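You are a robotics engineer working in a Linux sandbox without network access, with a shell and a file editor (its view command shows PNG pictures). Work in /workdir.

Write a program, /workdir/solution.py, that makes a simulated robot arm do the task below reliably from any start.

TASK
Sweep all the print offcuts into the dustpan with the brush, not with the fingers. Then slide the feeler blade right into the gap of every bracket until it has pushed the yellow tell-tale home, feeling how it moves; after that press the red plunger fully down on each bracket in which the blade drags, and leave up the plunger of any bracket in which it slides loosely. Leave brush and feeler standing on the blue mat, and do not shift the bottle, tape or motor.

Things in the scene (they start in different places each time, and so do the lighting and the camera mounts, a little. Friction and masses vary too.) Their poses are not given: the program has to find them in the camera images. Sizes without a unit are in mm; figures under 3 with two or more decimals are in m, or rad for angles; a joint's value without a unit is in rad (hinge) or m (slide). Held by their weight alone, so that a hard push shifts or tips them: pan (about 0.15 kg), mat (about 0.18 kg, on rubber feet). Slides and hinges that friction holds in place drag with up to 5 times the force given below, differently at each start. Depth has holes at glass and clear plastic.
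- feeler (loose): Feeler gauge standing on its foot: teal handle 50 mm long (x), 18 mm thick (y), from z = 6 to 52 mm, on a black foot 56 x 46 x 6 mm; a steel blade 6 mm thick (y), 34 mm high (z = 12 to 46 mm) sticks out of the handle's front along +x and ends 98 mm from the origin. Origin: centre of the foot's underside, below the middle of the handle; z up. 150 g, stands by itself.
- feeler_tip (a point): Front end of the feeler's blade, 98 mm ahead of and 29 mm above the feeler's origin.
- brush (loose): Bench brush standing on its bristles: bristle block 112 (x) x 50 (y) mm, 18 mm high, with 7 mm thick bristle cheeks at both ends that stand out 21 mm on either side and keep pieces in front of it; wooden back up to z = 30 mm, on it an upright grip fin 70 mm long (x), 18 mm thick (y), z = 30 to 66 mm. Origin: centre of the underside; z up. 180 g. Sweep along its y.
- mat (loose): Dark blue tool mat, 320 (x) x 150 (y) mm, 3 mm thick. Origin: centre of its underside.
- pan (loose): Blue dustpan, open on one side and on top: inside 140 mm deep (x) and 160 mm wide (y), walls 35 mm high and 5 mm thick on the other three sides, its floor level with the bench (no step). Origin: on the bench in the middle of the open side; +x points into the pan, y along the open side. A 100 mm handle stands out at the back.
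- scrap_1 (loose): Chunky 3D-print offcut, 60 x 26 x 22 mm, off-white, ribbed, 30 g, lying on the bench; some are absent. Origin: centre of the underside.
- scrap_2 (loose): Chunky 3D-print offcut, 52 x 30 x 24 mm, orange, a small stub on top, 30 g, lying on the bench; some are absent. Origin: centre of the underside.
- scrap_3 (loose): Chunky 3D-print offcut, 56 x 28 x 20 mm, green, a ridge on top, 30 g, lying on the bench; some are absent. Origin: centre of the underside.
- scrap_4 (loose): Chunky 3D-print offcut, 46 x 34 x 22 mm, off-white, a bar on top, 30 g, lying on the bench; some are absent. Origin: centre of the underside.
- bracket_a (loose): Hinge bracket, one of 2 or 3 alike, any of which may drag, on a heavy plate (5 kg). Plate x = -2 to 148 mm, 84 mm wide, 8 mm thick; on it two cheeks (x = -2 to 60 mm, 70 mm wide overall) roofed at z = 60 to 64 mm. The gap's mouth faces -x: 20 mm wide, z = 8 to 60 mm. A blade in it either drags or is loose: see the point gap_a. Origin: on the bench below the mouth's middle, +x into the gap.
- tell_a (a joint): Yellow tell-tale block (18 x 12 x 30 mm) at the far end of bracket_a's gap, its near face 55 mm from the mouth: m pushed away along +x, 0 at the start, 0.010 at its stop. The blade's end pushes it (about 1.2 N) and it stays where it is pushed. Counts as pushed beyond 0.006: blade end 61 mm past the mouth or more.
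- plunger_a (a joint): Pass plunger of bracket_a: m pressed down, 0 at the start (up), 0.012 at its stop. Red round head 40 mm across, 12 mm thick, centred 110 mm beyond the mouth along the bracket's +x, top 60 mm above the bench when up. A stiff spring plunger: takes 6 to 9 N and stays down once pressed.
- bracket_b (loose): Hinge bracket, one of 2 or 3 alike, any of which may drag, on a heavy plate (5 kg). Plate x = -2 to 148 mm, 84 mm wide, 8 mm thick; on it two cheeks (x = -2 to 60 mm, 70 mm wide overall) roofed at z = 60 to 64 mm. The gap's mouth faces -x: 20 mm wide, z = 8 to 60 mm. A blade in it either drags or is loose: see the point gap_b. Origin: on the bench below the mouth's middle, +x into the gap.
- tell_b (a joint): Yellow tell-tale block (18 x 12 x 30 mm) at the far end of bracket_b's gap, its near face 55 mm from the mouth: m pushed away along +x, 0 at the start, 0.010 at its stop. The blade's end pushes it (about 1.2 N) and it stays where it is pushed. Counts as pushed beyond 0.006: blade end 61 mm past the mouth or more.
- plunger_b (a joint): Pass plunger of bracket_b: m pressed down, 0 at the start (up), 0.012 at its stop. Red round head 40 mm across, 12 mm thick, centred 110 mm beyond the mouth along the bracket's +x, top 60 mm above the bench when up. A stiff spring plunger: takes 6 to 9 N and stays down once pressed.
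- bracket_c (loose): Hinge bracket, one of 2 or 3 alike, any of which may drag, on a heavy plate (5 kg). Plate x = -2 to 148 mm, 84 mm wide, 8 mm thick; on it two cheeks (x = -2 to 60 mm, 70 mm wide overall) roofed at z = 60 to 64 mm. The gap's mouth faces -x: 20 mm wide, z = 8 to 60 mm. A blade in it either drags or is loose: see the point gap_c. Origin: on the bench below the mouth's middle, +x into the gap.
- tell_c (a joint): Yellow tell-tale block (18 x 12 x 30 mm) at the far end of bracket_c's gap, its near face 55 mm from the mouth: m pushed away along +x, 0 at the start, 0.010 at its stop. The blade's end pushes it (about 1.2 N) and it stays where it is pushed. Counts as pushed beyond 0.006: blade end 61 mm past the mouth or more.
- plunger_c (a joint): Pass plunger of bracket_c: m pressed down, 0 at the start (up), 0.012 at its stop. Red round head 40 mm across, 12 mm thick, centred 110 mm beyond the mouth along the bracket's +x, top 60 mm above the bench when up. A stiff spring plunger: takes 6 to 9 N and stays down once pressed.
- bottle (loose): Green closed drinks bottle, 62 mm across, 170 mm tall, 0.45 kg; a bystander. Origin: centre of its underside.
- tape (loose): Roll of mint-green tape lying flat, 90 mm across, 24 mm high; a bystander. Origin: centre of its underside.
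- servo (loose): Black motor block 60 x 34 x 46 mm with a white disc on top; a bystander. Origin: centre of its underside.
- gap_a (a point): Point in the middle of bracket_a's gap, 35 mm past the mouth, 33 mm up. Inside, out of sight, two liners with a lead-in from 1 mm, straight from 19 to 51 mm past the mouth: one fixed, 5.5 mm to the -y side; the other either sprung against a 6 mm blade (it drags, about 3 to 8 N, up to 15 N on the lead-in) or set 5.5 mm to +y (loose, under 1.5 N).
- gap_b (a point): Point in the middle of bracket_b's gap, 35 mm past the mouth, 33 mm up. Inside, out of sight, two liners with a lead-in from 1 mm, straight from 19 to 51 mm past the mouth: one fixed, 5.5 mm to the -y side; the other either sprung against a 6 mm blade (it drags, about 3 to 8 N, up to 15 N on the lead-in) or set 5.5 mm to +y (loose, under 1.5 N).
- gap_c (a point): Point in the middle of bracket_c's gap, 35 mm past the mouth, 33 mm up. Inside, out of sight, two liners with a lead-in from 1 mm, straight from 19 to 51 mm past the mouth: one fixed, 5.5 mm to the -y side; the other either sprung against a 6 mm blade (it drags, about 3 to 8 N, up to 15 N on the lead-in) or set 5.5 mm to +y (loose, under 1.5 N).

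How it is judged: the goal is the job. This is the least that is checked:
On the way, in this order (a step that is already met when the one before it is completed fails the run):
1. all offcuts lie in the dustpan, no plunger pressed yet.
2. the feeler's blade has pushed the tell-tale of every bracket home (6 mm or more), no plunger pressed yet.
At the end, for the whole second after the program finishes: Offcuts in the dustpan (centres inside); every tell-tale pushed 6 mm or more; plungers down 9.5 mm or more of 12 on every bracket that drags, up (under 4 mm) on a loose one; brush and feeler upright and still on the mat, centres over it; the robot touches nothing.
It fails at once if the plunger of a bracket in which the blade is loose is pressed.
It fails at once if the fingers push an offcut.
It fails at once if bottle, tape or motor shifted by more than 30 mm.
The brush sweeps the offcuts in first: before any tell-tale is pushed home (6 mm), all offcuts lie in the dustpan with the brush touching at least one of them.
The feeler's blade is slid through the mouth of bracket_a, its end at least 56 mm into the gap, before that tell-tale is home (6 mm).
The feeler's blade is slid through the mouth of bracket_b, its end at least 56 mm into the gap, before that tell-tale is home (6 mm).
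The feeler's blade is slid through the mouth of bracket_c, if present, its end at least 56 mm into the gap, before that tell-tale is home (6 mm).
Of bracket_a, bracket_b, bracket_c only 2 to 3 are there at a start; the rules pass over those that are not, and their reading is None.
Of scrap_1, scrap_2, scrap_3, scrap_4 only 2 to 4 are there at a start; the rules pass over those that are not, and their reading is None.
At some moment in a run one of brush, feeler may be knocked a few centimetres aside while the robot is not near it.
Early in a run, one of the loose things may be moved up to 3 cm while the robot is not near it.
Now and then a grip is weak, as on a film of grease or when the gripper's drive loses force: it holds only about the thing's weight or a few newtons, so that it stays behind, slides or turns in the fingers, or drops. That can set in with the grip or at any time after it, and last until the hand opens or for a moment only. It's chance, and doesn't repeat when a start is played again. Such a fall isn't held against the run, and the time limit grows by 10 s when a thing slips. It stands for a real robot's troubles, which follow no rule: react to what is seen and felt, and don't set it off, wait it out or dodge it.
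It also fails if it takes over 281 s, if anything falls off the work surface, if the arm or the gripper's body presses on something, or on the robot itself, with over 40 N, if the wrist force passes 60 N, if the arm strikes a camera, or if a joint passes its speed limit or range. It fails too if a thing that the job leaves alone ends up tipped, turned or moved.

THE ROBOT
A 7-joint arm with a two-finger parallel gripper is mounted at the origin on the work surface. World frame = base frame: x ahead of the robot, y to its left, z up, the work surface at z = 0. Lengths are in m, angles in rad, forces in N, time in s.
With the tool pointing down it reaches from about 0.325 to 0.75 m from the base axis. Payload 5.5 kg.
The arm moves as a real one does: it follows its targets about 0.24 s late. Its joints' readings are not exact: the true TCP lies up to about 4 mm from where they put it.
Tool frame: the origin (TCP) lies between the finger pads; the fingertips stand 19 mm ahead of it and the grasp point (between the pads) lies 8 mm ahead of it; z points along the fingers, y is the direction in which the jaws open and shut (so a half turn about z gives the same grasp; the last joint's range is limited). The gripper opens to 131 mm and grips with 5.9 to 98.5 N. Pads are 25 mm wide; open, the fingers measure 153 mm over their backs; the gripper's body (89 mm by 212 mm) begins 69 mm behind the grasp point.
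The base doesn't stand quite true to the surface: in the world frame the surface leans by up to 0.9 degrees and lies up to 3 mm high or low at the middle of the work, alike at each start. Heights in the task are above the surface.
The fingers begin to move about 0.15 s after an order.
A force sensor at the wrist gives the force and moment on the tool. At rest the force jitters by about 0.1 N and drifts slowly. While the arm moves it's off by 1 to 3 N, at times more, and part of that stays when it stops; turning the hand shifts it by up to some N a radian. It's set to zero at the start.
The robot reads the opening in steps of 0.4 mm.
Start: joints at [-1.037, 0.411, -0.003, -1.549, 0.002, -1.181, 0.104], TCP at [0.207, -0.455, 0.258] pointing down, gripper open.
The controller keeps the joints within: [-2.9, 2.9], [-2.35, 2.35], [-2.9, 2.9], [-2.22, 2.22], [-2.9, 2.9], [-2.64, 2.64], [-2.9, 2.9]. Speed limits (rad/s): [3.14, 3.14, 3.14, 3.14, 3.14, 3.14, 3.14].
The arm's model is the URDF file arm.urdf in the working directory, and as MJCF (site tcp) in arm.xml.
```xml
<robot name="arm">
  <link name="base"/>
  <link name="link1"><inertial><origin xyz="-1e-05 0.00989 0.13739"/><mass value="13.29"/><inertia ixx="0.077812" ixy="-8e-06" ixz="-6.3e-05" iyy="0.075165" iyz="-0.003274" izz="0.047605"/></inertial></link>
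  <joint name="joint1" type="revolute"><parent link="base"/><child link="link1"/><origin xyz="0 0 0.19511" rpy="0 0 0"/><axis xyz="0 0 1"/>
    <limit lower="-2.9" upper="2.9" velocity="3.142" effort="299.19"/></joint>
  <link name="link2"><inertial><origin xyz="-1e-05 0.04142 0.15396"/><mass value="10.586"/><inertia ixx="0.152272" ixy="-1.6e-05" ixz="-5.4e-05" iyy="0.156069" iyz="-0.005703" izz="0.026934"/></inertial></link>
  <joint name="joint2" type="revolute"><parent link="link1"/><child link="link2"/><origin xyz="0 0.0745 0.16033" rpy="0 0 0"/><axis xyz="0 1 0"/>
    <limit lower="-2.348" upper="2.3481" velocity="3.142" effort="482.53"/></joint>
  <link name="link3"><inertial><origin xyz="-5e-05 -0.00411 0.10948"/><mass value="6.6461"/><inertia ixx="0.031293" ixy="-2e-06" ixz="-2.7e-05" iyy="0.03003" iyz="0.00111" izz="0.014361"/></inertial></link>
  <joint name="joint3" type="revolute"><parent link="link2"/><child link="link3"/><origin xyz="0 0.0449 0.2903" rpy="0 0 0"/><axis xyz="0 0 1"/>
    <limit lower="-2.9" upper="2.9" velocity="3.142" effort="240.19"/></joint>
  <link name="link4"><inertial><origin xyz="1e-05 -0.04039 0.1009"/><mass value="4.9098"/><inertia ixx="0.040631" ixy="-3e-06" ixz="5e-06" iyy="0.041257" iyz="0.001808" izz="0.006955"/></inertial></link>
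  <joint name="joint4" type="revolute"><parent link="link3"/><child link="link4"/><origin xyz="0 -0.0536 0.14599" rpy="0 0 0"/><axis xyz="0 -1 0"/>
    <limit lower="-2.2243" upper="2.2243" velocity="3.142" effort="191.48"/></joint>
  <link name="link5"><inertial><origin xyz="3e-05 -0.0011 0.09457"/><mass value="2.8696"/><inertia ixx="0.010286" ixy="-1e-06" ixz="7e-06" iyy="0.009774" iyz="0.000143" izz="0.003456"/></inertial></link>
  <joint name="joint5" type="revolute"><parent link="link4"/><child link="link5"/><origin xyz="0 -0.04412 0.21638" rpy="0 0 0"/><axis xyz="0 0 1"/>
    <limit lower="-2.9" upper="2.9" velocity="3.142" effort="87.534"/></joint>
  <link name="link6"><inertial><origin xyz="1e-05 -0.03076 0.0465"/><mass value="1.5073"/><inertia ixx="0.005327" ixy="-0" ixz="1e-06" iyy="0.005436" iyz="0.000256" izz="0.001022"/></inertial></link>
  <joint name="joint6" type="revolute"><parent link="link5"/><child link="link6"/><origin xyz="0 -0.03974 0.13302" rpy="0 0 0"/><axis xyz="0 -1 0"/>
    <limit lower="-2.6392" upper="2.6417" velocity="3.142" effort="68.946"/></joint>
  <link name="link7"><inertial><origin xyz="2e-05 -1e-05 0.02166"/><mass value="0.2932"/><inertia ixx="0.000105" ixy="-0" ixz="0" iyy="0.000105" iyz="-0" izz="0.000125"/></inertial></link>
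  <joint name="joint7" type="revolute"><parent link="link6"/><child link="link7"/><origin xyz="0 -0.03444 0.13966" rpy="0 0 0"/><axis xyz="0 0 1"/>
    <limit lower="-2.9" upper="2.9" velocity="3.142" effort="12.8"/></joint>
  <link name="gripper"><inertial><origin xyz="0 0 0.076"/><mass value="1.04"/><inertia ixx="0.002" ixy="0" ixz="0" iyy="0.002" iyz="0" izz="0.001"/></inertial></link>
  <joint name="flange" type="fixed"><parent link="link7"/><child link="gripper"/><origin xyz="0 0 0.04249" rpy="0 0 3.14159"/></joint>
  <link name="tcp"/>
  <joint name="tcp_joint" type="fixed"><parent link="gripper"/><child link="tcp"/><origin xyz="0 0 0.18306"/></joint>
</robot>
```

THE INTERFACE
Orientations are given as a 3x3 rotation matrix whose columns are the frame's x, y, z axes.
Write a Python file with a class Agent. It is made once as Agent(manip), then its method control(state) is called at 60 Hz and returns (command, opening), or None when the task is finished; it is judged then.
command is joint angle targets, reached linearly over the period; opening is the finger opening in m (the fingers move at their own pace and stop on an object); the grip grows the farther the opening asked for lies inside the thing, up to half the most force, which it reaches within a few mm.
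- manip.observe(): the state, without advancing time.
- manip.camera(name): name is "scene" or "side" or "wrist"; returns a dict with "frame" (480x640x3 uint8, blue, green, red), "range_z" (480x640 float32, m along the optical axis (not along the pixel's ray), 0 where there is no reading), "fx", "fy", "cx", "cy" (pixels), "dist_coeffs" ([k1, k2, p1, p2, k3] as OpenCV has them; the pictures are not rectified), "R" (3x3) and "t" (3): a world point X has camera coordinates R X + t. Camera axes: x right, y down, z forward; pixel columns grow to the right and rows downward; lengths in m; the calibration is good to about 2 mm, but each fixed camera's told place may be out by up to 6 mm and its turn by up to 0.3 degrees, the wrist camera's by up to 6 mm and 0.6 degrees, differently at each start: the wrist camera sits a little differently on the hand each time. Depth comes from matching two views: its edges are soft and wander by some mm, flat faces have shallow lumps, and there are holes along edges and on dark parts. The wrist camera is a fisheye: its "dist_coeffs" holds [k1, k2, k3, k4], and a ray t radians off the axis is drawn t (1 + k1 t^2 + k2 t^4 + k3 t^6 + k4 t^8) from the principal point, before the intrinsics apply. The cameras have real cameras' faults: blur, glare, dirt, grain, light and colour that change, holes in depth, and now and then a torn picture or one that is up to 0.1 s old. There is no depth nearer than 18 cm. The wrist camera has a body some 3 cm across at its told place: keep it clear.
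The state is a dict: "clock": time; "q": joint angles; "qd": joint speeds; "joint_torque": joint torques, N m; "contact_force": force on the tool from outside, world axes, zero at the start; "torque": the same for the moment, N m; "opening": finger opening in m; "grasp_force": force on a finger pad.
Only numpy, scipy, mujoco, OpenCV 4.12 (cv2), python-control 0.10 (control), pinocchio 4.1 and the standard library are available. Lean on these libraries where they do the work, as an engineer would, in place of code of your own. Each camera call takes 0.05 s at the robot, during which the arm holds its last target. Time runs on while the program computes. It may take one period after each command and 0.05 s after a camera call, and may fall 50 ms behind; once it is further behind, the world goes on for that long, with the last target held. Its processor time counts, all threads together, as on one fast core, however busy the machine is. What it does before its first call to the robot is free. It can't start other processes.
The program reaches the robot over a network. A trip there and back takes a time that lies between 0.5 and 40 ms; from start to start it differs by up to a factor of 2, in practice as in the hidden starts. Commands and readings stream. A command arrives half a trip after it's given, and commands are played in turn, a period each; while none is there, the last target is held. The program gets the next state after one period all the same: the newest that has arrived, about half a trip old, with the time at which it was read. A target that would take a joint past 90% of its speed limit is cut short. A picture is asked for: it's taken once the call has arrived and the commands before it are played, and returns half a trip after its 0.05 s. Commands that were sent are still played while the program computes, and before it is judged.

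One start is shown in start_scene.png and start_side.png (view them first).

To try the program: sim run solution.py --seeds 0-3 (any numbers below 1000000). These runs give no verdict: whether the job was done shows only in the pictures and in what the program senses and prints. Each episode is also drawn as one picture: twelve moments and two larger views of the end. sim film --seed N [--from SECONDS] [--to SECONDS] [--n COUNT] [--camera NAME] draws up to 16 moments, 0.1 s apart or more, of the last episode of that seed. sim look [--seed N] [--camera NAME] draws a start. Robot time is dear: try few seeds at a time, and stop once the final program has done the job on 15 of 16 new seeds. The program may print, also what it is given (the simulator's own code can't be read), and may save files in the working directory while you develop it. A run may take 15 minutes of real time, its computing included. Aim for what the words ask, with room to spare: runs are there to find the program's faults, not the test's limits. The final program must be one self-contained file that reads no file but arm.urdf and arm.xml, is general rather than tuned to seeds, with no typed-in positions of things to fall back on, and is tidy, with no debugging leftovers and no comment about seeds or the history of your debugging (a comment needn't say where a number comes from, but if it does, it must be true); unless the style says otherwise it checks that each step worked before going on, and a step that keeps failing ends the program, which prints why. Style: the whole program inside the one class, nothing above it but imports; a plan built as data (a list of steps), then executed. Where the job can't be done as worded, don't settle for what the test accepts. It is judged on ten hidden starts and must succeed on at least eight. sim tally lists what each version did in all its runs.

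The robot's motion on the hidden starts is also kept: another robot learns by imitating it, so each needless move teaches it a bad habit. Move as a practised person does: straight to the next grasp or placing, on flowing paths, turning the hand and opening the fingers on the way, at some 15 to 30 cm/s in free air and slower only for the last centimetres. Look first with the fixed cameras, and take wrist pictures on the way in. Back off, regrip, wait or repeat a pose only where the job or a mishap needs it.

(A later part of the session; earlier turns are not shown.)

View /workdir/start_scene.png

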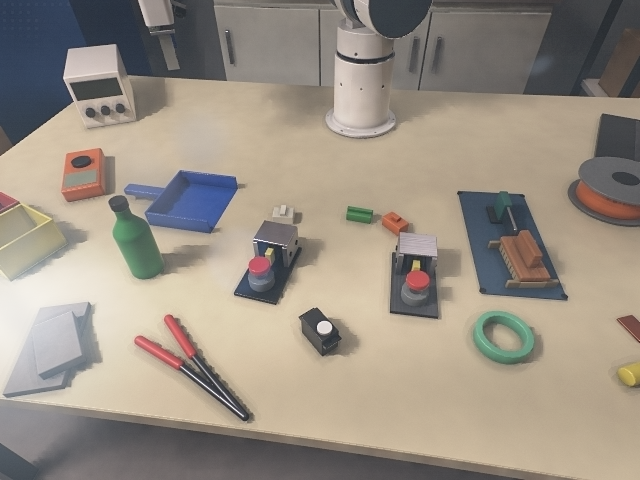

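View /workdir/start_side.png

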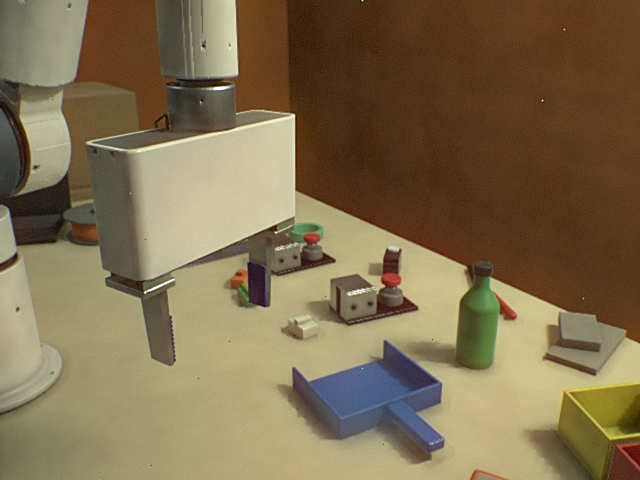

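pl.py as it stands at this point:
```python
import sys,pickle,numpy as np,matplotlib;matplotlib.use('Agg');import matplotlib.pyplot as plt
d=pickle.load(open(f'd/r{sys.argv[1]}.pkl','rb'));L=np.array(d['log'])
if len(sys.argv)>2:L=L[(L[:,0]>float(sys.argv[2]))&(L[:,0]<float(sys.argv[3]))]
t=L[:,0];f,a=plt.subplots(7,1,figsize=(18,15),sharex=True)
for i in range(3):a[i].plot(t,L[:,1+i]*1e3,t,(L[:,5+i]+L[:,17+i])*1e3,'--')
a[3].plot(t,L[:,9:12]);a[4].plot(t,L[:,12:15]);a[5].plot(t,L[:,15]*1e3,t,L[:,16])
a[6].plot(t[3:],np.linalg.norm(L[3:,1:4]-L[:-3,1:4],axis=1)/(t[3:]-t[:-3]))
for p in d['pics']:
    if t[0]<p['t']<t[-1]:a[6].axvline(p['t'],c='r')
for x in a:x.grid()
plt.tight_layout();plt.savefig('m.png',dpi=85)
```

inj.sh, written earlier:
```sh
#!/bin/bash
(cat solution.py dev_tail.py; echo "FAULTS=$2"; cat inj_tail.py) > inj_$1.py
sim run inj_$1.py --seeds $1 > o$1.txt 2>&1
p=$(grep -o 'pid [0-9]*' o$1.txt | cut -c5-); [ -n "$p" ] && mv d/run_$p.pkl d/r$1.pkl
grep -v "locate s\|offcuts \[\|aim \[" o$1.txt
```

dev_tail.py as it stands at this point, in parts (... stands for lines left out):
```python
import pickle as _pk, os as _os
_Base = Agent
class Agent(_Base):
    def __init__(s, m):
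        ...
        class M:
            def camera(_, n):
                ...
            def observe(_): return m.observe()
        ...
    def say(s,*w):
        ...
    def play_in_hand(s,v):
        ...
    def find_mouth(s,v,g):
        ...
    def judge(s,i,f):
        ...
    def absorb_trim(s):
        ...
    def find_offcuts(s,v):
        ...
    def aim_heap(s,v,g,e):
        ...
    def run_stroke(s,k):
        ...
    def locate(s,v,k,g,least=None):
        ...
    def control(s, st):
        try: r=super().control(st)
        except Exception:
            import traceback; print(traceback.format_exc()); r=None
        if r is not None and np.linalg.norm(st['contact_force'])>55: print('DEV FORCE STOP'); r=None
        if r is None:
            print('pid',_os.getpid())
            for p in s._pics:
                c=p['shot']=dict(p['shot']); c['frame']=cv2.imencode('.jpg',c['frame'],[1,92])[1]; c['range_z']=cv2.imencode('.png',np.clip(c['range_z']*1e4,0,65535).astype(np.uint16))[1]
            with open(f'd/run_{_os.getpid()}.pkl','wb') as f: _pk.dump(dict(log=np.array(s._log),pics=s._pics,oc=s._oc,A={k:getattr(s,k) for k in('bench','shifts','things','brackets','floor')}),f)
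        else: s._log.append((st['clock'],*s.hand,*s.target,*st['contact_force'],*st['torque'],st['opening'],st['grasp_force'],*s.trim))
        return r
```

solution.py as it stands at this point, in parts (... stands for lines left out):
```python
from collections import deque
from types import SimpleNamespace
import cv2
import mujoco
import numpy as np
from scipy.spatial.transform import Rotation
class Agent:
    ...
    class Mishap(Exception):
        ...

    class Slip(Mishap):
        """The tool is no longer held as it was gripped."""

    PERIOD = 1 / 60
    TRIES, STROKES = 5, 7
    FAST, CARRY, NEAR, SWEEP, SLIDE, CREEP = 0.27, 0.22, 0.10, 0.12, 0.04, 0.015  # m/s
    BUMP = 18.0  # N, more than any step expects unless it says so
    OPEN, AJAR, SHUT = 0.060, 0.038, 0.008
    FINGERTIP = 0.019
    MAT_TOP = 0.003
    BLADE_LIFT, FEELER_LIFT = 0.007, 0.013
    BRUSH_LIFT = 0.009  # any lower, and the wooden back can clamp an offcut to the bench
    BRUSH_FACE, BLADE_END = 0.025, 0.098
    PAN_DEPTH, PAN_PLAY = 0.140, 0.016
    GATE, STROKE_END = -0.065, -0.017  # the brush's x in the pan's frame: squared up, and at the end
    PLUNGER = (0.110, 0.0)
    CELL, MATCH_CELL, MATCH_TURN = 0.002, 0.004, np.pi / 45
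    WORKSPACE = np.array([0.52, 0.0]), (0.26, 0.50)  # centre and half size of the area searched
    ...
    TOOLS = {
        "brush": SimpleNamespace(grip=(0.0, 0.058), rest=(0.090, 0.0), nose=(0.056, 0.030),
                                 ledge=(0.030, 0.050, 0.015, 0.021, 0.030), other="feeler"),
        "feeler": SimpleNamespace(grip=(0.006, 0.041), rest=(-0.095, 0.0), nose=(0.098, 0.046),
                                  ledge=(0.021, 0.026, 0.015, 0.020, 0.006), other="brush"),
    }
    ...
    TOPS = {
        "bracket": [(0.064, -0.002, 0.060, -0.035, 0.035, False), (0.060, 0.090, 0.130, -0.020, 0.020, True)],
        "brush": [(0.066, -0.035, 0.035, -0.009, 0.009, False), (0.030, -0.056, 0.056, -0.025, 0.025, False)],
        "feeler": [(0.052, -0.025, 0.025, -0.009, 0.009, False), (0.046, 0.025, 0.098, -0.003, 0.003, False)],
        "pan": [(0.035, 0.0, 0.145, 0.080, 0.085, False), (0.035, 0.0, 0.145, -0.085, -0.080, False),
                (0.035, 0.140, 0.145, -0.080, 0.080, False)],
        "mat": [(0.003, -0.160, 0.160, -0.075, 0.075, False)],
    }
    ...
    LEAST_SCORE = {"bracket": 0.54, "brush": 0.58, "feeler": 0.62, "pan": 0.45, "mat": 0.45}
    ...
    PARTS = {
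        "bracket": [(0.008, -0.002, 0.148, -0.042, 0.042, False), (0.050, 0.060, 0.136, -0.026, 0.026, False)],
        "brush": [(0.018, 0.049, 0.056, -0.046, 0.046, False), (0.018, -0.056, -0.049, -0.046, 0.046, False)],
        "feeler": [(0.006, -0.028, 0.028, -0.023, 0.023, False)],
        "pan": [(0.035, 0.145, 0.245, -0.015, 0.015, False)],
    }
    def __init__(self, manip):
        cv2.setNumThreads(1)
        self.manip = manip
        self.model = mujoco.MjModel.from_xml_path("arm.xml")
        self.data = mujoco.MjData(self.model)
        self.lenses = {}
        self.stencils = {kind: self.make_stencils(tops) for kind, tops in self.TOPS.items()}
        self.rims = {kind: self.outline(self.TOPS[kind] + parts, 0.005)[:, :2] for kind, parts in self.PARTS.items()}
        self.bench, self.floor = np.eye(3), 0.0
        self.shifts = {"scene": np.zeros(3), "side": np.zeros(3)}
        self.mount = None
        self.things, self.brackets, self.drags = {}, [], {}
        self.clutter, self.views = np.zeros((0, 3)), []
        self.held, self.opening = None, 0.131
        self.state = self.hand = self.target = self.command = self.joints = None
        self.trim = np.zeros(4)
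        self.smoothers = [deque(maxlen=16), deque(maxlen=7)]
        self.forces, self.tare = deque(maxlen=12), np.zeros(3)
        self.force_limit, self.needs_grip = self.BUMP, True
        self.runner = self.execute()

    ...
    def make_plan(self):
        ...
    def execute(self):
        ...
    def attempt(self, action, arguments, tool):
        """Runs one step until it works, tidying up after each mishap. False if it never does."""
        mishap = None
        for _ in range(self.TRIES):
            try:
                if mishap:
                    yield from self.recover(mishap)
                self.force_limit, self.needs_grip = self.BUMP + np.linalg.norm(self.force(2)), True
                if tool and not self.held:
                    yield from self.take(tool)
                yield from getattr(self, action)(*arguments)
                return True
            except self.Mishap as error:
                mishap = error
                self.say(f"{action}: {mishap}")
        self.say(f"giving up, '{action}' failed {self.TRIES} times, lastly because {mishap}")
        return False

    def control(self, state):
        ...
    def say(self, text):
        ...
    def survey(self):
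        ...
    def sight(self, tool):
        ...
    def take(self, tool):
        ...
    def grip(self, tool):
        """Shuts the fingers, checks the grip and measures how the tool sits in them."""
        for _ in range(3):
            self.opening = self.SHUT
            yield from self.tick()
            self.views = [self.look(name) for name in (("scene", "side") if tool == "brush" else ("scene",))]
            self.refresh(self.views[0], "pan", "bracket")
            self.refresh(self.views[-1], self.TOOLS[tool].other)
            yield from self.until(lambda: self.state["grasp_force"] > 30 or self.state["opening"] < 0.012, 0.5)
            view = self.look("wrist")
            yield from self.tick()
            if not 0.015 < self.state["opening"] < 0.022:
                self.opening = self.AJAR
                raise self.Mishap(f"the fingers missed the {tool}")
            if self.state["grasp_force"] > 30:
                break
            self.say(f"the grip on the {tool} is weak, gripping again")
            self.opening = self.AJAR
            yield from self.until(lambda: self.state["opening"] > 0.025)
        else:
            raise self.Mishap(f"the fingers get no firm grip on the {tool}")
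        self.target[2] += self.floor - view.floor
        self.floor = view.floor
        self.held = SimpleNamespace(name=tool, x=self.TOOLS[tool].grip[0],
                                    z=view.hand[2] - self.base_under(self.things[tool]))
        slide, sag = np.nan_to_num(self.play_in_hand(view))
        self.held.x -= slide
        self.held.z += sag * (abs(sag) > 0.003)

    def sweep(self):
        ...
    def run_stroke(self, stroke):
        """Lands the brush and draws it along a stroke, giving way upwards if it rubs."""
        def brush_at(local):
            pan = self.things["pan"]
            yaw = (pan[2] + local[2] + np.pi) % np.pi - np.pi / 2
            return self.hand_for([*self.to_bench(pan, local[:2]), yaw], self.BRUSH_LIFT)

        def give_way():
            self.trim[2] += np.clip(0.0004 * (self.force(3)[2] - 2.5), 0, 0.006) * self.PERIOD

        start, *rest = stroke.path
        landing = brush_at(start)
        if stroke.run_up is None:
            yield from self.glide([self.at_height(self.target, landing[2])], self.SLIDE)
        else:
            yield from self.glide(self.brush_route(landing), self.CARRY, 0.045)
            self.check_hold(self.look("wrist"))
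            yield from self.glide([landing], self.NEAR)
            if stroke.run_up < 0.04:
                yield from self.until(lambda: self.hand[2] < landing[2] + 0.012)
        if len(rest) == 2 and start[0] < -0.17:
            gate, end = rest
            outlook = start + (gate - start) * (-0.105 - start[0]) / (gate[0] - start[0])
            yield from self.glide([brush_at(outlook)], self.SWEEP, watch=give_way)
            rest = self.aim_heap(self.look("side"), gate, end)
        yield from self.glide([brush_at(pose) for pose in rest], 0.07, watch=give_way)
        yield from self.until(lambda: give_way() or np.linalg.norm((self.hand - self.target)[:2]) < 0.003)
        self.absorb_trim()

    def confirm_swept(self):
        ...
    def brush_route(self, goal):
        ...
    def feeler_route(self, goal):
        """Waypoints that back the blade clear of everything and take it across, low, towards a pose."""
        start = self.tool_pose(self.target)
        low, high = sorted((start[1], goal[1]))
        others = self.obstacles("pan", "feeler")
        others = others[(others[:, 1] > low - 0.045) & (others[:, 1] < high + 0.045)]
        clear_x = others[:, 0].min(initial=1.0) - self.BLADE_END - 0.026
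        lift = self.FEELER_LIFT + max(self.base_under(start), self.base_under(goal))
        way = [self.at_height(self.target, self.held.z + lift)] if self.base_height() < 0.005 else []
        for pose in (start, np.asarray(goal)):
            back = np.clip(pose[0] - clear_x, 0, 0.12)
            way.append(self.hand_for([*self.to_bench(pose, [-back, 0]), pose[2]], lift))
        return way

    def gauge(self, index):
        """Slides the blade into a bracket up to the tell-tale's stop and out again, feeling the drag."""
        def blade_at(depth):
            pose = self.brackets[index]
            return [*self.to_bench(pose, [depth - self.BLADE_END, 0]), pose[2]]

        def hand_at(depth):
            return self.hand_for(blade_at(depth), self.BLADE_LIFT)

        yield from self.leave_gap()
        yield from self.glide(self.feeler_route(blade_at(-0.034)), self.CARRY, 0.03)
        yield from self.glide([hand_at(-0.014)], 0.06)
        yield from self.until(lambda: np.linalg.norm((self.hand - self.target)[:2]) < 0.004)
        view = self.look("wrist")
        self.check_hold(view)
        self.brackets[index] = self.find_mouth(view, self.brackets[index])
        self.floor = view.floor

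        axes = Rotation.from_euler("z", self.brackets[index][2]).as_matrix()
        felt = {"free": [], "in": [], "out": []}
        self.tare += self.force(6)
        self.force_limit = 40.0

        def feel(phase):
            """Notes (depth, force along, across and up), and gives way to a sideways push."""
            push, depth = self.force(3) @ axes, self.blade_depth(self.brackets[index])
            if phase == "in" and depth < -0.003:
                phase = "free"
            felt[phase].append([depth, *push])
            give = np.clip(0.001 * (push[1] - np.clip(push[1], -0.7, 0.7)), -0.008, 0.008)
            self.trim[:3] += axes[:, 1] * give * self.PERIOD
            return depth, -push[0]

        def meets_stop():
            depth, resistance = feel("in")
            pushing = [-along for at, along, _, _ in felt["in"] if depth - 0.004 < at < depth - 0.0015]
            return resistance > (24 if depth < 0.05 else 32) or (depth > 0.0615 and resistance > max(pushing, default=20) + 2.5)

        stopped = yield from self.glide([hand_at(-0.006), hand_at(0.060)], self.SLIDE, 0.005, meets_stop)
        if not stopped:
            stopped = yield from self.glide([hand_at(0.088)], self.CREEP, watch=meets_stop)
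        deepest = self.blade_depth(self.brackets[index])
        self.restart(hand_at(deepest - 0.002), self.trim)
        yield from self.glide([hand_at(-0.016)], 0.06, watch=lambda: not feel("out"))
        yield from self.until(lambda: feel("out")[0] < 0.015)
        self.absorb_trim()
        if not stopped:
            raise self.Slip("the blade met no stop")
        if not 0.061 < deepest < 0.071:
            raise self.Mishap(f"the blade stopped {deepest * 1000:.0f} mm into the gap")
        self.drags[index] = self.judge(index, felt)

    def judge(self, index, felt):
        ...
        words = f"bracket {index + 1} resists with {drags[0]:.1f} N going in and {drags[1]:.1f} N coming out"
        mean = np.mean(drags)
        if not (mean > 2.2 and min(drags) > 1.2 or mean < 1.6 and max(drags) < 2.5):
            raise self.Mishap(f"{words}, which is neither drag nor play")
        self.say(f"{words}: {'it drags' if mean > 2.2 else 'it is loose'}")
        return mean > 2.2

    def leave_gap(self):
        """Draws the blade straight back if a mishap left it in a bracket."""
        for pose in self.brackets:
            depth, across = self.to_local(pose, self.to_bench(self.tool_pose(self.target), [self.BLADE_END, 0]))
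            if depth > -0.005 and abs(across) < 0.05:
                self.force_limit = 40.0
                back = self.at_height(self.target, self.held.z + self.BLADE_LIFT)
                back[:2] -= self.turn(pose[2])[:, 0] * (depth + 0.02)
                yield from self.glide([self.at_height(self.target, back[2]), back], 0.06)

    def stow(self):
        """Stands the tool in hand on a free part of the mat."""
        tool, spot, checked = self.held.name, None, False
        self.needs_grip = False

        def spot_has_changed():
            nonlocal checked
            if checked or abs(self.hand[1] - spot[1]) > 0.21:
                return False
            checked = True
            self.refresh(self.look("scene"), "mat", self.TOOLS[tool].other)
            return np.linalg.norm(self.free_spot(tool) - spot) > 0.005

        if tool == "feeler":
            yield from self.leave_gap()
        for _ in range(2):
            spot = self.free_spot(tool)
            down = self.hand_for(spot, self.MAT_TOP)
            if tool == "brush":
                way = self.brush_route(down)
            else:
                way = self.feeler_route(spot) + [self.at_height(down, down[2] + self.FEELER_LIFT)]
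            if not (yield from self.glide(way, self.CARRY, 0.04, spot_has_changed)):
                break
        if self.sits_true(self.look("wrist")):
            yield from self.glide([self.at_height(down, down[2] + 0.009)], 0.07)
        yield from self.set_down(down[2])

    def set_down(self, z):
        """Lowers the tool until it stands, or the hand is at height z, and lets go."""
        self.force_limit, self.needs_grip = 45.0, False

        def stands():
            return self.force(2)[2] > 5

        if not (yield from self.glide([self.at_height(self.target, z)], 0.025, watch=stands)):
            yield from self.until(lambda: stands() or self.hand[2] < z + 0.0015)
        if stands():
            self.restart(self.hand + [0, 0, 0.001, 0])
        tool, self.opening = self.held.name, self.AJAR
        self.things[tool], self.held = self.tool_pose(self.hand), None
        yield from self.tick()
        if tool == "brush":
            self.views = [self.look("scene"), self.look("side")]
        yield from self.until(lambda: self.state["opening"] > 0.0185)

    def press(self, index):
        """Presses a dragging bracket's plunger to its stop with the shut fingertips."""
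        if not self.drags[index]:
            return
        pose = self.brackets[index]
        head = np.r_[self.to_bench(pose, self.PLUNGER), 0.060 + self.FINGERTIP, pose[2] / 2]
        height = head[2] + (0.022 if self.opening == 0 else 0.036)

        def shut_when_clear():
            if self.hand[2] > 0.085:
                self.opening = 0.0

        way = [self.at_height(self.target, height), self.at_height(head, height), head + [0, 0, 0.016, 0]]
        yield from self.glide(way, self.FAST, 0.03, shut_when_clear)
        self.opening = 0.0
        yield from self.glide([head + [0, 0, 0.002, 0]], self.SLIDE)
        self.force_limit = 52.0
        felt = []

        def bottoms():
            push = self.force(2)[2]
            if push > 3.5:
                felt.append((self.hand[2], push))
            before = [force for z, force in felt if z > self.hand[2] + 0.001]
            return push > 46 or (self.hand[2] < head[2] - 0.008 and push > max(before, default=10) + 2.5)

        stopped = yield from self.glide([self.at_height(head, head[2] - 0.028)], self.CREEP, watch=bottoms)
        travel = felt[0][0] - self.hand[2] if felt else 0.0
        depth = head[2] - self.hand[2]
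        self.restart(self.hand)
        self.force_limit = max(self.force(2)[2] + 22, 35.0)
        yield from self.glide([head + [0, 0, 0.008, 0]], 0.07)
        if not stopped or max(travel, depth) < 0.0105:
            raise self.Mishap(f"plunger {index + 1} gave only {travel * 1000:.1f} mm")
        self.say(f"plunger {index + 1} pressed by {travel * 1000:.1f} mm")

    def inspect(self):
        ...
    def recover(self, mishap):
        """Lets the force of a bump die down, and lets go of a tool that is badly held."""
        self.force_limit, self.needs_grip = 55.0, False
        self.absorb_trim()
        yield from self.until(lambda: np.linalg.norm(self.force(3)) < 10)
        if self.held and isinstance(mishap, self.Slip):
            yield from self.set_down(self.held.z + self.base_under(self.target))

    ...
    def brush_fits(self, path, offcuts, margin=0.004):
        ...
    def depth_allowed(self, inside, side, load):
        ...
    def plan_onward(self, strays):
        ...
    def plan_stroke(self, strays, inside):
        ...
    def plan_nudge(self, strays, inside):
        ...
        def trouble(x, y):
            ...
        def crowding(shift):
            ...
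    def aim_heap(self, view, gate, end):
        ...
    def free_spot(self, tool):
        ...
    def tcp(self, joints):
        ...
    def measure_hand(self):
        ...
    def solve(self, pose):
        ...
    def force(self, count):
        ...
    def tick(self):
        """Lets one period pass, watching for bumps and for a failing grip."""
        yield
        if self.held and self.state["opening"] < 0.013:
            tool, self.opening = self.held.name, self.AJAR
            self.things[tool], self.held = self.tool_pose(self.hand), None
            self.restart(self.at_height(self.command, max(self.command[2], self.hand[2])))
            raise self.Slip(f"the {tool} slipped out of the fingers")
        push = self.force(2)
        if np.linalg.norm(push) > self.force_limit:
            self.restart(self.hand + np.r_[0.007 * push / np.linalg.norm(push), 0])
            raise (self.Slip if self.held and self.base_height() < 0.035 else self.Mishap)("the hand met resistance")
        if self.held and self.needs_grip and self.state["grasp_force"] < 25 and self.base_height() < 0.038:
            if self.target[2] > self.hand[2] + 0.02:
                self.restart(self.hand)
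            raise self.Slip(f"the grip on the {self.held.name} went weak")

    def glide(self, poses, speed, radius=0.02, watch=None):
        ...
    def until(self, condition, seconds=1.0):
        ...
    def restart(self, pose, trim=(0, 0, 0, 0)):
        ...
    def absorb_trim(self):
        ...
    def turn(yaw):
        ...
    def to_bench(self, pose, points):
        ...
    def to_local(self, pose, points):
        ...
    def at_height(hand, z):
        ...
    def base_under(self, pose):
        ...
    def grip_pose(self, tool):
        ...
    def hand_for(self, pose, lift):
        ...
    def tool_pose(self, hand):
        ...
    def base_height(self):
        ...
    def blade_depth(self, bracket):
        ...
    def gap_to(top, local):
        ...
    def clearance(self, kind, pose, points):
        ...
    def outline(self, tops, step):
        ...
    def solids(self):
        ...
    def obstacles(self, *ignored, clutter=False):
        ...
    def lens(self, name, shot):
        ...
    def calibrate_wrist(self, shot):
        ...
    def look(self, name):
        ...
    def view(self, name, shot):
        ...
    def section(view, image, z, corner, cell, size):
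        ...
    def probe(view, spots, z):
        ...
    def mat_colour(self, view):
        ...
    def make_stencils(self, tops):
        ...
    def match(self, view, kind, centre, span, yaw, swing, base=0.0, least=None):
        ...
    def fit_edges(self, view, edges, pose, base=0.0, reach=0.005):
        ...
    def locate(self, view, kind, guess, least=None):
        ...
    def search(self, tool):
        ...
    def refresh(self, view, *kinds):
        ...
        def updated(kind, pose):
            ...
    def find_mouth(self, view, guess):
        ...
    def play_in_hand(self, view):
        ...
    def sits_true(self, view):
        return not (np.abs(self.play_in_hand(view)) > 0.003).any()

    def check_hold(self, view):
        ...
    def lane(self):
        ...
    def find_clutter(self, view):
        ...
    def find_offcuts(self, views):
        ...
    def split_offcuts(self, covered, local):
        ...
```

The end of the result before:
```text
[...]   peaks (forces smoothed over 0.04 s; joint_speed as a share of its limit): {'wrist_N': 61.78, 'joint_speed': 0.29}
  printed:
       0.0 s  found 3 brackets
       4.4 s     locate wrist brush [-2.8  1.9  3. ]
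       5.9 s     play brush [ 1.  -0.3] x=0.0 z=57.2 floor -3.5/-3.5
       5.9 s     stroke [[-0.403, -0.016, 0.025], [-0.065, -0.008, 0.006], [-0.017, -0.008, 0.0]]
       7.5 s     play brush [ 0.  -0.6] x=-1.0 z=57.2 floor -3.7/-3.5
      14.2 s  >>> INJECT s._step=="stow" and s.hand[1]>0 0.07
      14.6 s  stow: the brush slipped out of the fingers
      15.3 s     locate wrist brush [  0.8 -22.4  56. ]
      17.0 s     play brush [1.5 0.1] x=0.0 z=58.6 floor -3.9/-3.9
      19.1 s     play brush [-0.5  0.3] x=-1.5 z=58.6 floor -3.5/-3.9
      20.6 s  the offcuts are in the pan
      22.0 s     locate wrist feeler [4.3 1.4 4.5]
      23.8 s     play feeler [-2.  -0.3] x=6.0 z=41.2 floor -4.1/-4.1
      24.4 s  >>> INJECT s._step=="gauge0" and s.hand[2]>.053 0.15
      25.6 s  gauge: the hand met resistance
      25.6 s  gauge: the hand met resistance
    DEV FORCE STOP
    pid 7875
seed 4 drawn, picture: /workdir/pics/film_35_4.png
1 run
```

```bash
cd /workdir; python3 - <<'E'
exec(open('ed.py').read())
rep("    BUMP = 18.0  # N, more than any step expects unless it says so\n","    BUMP = (18.0, 11.0)  # N sideways and upright: more than a step expects unless it says so\n")
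rep("    BLADE_LIFT, FEELER_LIFT = 0.007, 0.013\n","    FEELER_LIFT = 0.008\n")
rep("self.BLADE_LIFT","self.FEELER_LIFT",0)
rep("self.force_limit, self.needs_grip = self.BUMP, True","self.force_limits, self.needs_grip = self.BUMP, True")
rep("self.force_limit, self.needs_grip = self.BUMP + np.linalg.norm(self.force(2)), True","self.force_limits, self.needs_grip = np.add(self.BUMP, np.linalg.norm(self.force(2))), True")
rep("self.force_limit = 40.0","self.force_limits = (38.0, 24.0)",0)
rep("self.force_limit, self.needs_grip = 45.0, False","self.force_limits, self.needs_grip = (35.0, 45.0), False")
rep("self.force_limit = 52.0","self.force_limits = (30.0, 55.0)")
rep("        self.force_limit = max(self.force(2)[2] + 22, 35.0)\n","")
rep("self.force_limit, self.needs_grip = 55.0, False","self.force_limits, self.needs_grip = (np.inf, np.inf), False")
rep("if np.linalg.norm(push) > self.force_limit:","if np.hypot(*push[:2]) > self.force_limits[0] or abs(push[2]) > self.force_limits[1]:")
rep("        if len(rest) == 2 and start[0]","        self.force_limits = (18.0, 16.0)\n        if len(rest) == 2 and start[0]")
rep('''        lift = self.FEELER_LIFT + max(self.base_under(start), self.base_under(goal))
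        way = [self.at_height(self.target, self.held.z + lift)] if self.base_height() < 0.005 else []
        for pose in (start, np.asarray(goal)):
            back = np.clip(pose[0] - clear_x, 0, 0.12)
            way.append(self.hand_for([*self.to_bench(pose, [-back, 0]), pose[2]], lift))
        return way
''','''        way = []
        for pose in (start, np.asarray(goal)):
            back = np.clip(pose[0] - clear_x, 0, 0.12)
            way.append(self.hand_for([*self.to_bench(pose, [-back, 0]), pose[2]], self.FEELER_LIFT + 2 * self.base_under(pose)))
        return ([self.at_height(self.target, way[0][2])] if self.base_height() < 0.005 else []) + way
''')
rep("self.at_height(down, down[2] + self.FEELER_LIFT)]","self.at_height(down, down[2] + self.FEELER_LIFT + self.MAT_TOP)]")
rep('''        self.needs_grip = False

        def spot''','''        self.needs_grip = tool == "feeler"

        def spot''')
rep('''        if self.sits_true(self.look("wrist")):
            yield''','''        self.needs_grip = False
        if self.sits_true(self.look("wrist")):
            yield''')
rep("        return not (np.abs(self.play_in_hand(view)) > 0.003).any()","        slide, sag = self.play_in_hand(view)\n        return abs(slide) <= 0.003 and not abs(sag) > 0.003")
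save()
E
grep -n "force_limit\b" solution.py
./inj.sh 4 '[("s._step==\"gauge0\" and s.hand[2]>.051",.15,.0185,1),("s._step==\"gauge1\" and s.blade_depth(s.brackets[1])>.015 and abs(s.hand[1]-s.brackets[1][1])<.02",.4,.0185,1),("s._step==\"stow\" and s.hand[1]>0",.15,.0185,1)]'
./inj.sh 8 '[("s._step==\"sweep\" and s.hand[1]<.05",.15,.0185,1),("s._step==\"gauge1\" and s.hand[1]<.1",.15,.0185,1)]'
```

```text
seed 4: ran (23.17 s, 0.23 s of it while the program computed)
  peaks (forces smoothed over 0.04 s; joint_speed as a share of its limit): {'wrist_N': 21.3, 'joint_speed': 0.29}
  printed:
       0.0 s  found 3 brackets
       4.4 s     locate wrist brush [-2.8  1.9  3. ]
       5.9 s     play brush [ 1.  -0.3] x=0.0 z=57.2 floor -3.5/-3.5
       5.9 s     stroke [[-0.403, -0.016, 0.025], [-0.065, -0.008, 0.006], [-0.017, -0.008, 0.0]]
       7.5 s     play brush [ 0.  -0.6] x=-1.0 z=57.2 floor -3.7/-3.5
      15.8 s     play brush [ 1.5 -0.2] x=-1.0 z=57.2 floor -3.5/-3.5
      17.3 s  the offcuts are in the pan
      18.8 s     locate wrist feeler [ 4.2  0.8 13.2]
      20.5 s     play feeler [-2.  -0.2] x=6.0 z=41.6 floor -4.1/-4.1
      21.2 s  >>> INJECT s._step=="gauge0" and s.hand[2]>.051 0.15
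      21.7 s  gauge: the hand met resistance
    DEV FORCE STOP
    pid 9472
seed 4 drawn, picture: /workdir/pics/film_36_4.png
1 run
seed 8: ran (45.37 s, 0.48 s of it while the program computed)
  peaks (forces smoothed over 0.04 s; joint_speed as a share of its limit): {'wrist_N': 27.18, 'joint_speed': 0.29}
  printed:
       0.0 s  found 3 brackets
       4.5 s     locate wrist brush [-1.9 11.1 46.7]
       6.0 s     play brush [-0.5 -0.6] x=0.0 z=55.9 floor -3.6/-3.6
       6.0 s     stroke [[-0.484, -0.042, 0.1], [-0.065, 0.0, 0.025], [-0.017, 0.0, 0.0]]
       7.4 s     play brush [ 0.  -0.8] x=0.5 z=55.9 floor -3.7/-3.6
       9.4 s  >>> INJECT s._step=="sweep" and s.hand[1]<.05 0.15
      16.4 s     play brush [-0.5  7.8] x=0.5 z=55.9 floor -3.6/-3.6
      18.1 s  the offcuts are in the pan
      19.5 s     locate wrist feeler [  3.   11.6 -22. ]
      21.2 s     play feeler [-2.  -0.4] x=6.0 z=41.5 floor -3.8/-3.8
      23.1 s     play feeler [ 0.  -0.6] x=8.0 z=41.5 floor -4.4/-3.8
      23.1 s     mouth [ 0.5533  0.1507 -0.0702] moved [ 2.2  6.6 36.5]
      27.8 s     deepest 65.5 force -21.4 side max -4.6 1.1 trim -2.2
      27.8 s  bracket 1 resists with 11.0 N going in and 10.0 N coming out: it drags
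      28.5 s  >>> INJECT s._step=="gauge1" and s.hand[1]<.1 0.15
      29.3 s     play feeler [-1.   8.8] x=8.0 z=41.5 floor -4.9/-4.4
      29.3 s  gauge: the feeler has shifted in the fingers
      30.4 s     locate wrist feeler [ 1.3  0.1 -2.9]
      32.0 s     play feeler [-2.  -0.1] x=6.0 z=41.9 floor -4.9/-4.9
      32.3 s  gauge: the hand met resistance
      34.3 s     locate wrist feeler [ 1.1  0.1 -7.1]
      35.9 s     play feeler [-1.5 -0.1] x=6.0 z=41.4 floor -4.9/-4.9
      36.2 s  gauge: the hand met resistance
      38.1 s     locate wrist feeler [ 1.3 -0.1  3.8]
      39.8 s     play feeler [-2.   0.1] x=6.0 z=41.4 floor -5.0/-5.0
      40.0 s  gauge: the hand met resistance
      42.0 s     locate wrist feeler [ 1.4  0.1 -6.6]
      43.6 s     play feeler [-2.  -0.1] x=6.0 z=41.3 floor -5.0/-5.0
      43.9 s  gauge: the hand met resistance
      43.9 s  giving up, 'gauge' failed 5 times, lastly because the hand met resistance
    pid 10395
seed 8 drawn, picture: /workdir/pics/film_37_8.png
1 run
```

```bash
cd /workdir; python3 pl.py 4 20.3 22; mv m.png m1.png; python3 pl.py 8 31 34
```

View /workdir/m1.png

View /workdir/m.png

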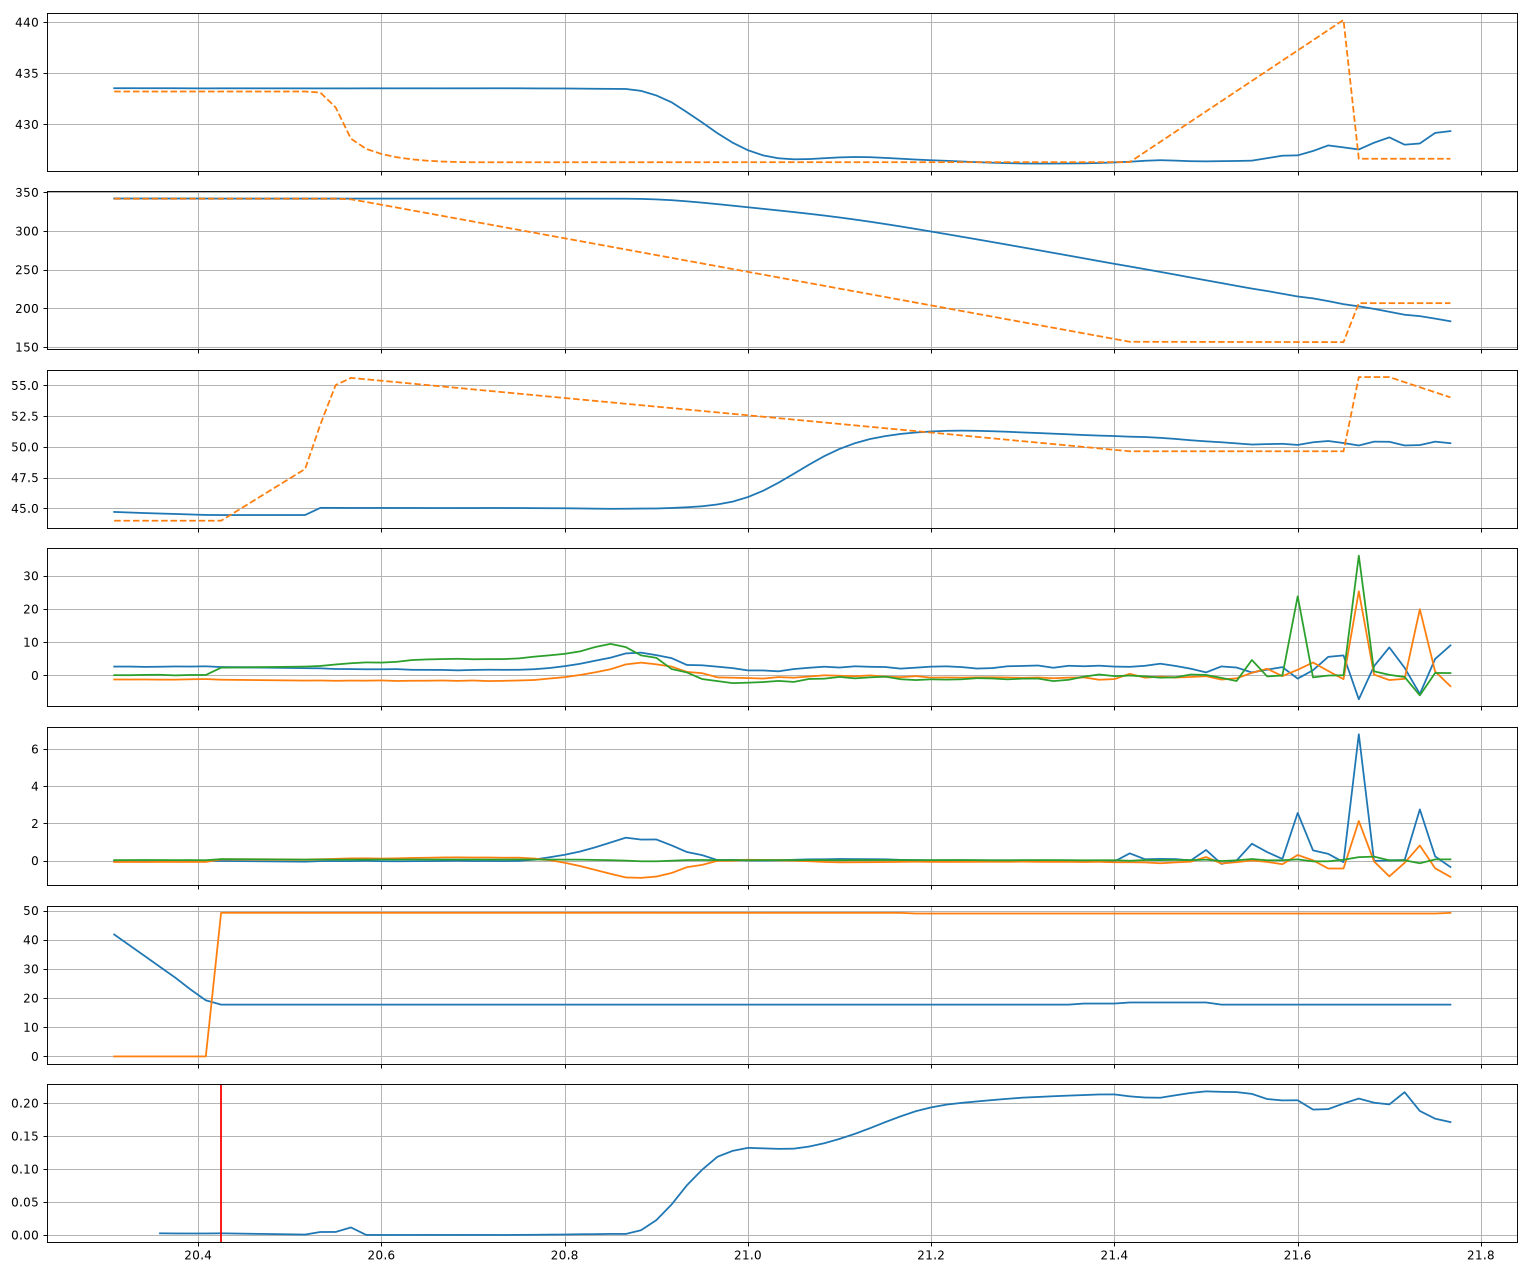

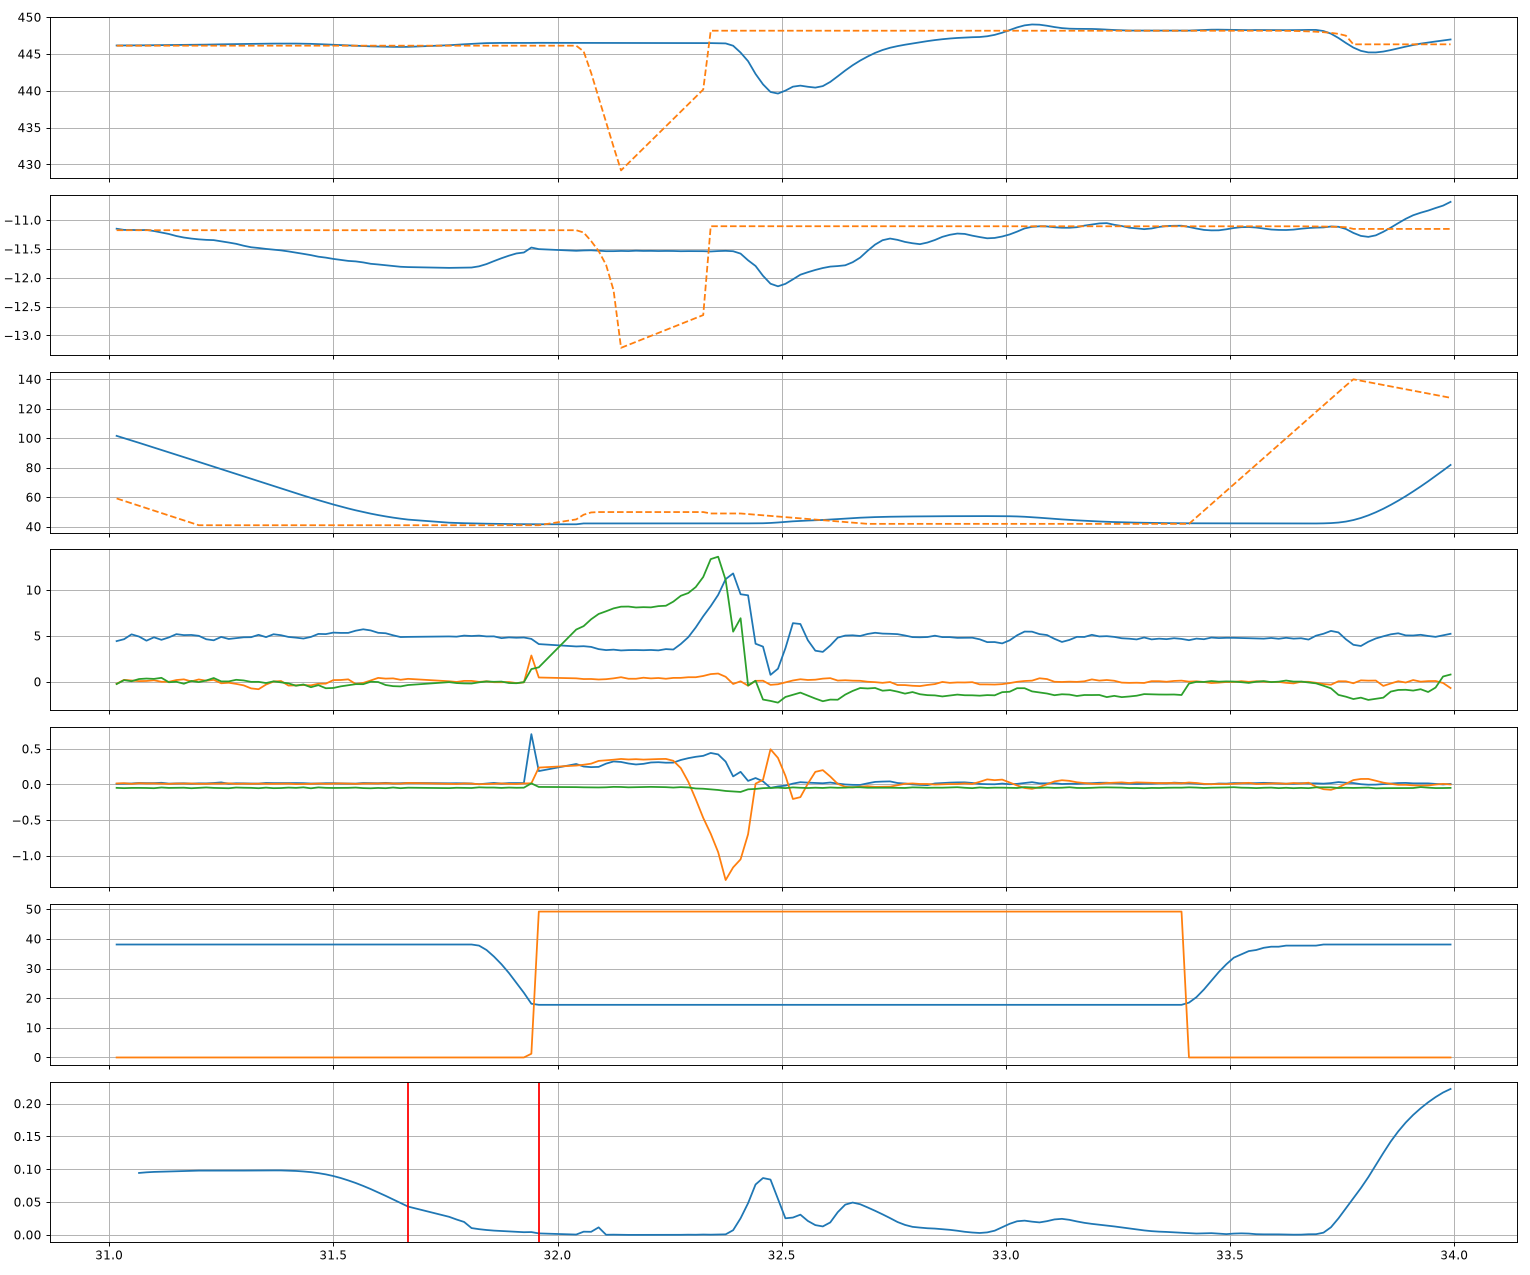

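```bash
cd /workdir; python3 - <<'E'
exec(open('ed.py').read())
rep('''        self.held.z += sag * (abs(sag) > 0.003)
''','''        self.held.z += sag * (abs(sag) > 0.003)
        self.force_limits = (22.0, 28.0)  # the shut fingers press the tool on the ground until it lifts
''')
rep('''        return ([self.at_height(self.target, way[0][2])] if self.base_height() < 0.005 else []) + way
''','''        return way
''')
block("    def leave_gap","    def stow(self",'''    def free_blade(self):
        """Lifts a standing feeler, and draws its blade straight back if a mishap left it in a bracket."""
        lift = self.FEELER_LIFT + 2 * self.base_under(self.target)
        if self.base_height() < lift - 0.004:
            yield from self.glide([self.at_height(self.target, self.held.z + lift)], self.SLIDE)
            yield from self.until(lambda: self.base_height() > self.base_under(self.target) + 0.0005, 0.15)
        for pose in self.brackets:
            depth, across = self.to_local(pose, self.to_bench(self.tool_pose(self.target), [self.BLADE_END, 0]))
            if depth > -0.005 and abs(across) < 0.05:
                self.force_limits = self.IN_GAP
                yield from self.glide([self.target - np.r_[self.turn(pose[2])[:, 0] * (depth + 0.02), 0, 0]], 0.06)
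                yield from self.until(lambda: self.blade_depth(pose) < 0.01)
        self.force_limits = self.BUMP

''')
rep("self.leave_gap()","self.free_blade()",0)
rep("self.force_limits = (38.0, 24.0)","self.force_limits = self.IN_GAP")
rep("    OPEN, AJAR","    IN_GAP = (38.0, 24.0)\n    OPEN, AJAR")
rep('''            self.check_hold(self.look("wrist"))
            yield from self.glide([landing]''','''            self.force_limits = self.BUMP
            self.check_hold(self.look("wrist"))
            yield from self.glide([landing]''')
rep('''            yield from self.glide([self.at_height(self.target, landing[2])], self.SLIDE)
''','''            yield from self.glide([self.at_height(self.target, landing[2])], self.SLIDE)
            yield from self.until(lambda: self.base_height() > 0.002, 0.3)
''')
save()
t=open('dev_tail.py').read().replace("np.linalg.norm(st['contact_force'])>55","np.linalg.norm(np.mean(list(s.forces)[-3:],0))>56");open('dev_tail.py','w').write(t)
E
./inj.sh 4 '[("s._step==\"gauge0\" and s.hand[2]>.051 and s.hand[1]<.29",.15,.0185,1),("s._step==\"gauge1\" and s.blade_depth(s.brackets[1])>.015 and abs(s.hand[1]-s.brackets[1][1])<.02",.4,.0185,1),("s._step==\"stow\" and s.hand[1]>0",.15,.0185,1)]'
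```

```text
seed 4: ran (67.86 s, 0.35 s of it while the program computed)
  peaks (forces smoothed over 0.04 s; joint_speed as a share of its limit): {'wrist_N': 32.4, 'joint_speed': 0.29}
  printed:
       0.0 s  found 3 brackets
       4.3 s     locate wrist brush [-2.6  2.   3.5]
       5.9 s     play brush [ 1.5 -0.4] x=0.0 z=57.2 floor -3.5/-3.5
       5.9 s     stroke [[-0.405, -0.009, 0.025], [-0.065, 0.0, 0.006], [-0.017, 0.0, 0.0]]
       7.3 s     play brush [-1.  -0.5] x=-1.5 z=57.2 floor -3.7/-3.5
      15.7 s     play brush [-1.  -0.3] x=-1.5 z=57.2 floor -3.5/-3.5
      17.1 s  the offcuts are in the pan
      18.6 s     locate wrist feeler [ 5.3 -0.2 -5.3]
      20.4 s     play feeler [-1.  -0.3] x=6.0 z=41.6 floor -4.1/-4.1
      21.5 s  >>> INJECT s._step=="gauge0" and s.hand[2]>.051 and s.hand[1]<.29 0.15
      22.0 s  gauge: the hand met resistance
      23.1 s     locate wrist feeler [-0.3 -4.8  8.9]
      24.8 s     play feeler [-2.5  0.2] x=6.0 z=41.1 floor -4.1/-4.1
      24.9 s  gauge: the grip on the feeler went weak
      26.1 s     locate wrist feeler [2.3 0.2 1.5]
      27.8 s     play feeler [-2.  0.] x=6.0 z=41.1 floor -4.1/-4.1
      29.1 s     play feeler [0.  0.2] x=8.0 z=41.1 floor -4.0/-4.1
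      29.1 s     mouth [ 0.5798  0.1541 -0.0304] moved [1.8 2.5 4.6]
      33.6 s     deepest 64.9 force -19.3 side max -6.5 0.8 trim -3.0
      33.6 s  bracket 1 resists with 12.8 N going in and 10.5 N coming out: it drags
      35.1 s     play feeler [ 0.5 -0. ] x=8.0 z=41.1 floor -4.0/-4.0
      35.1 s     mouth [0.5655 0.0205 0.0053] moved [ 2.   4.  -2.7]
      36.6 s  >>> INJECT s._step=="gauge1" and s.blade_depth(s.brackets[1])>.015 and abs(s.hand[1]-s.brackets[1][1])<.02 0.4
      40.4 s  gauge: the blade stopped 73 mm into the gap
      41.2 s     play feeler [-18.5  15.8] x=8.0 z=41.1 floor -4.0/-4.0
      41.2 s  gauge: the feeler has shifted in the fingers
      43.0 s     locate wrist feeler [-18.4   0.3 -12.8]
      44.8 s     play feeler [-0.5  0.1] x=6.0 z=41.1 floor -4.1/-4.1
      46.0 s     play feeler [0.  0.1] x=6.5 z=41.1 floor -4.0/-4.1
      46.0 s     mouth [ 0.5654  0.0205 -0.0049] moved [ -0.1  -0.  -10.2]
      50.6 s     deepest 65.1 force -18.7 side max -6.6 0.3 trim -2.5
      50.6 s  bracket 2 resists with 12.4 N going in and 12.4 N coming out: it drags
      52.2 s     play feeler [-0.5  0.1] x=6.5 z=41.1 floor -3.9/-4.0
      52.2 s     mouth [ 0.5849 -0.1158  0.0344] moved [2.5 2.1 0.8]
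      56.5 s     deepest 65.3 force -7.9 side max -0.4 0.6 trim -0.0
      56.5 s  bracket 3 resists with -0.1 N going in and 0.2 N coming out: it is loose
      57.7 s  >>> INJECT s._step=="stow" and s.hand[1]>0 0.15
      58.9 s     play feeler [-3.  11.7] x=6.5 z=41.1 floor -4.0/-3.9
      62.9 s  plunger 1 pressed by 11.8 mm
      65.4 s  plunger 2 pressed by 11.6 mm
      66.1 s  job done
    pid 12724
seed 4 drawn, picture: /workdir/pics/film_38_4.png
1 run
```

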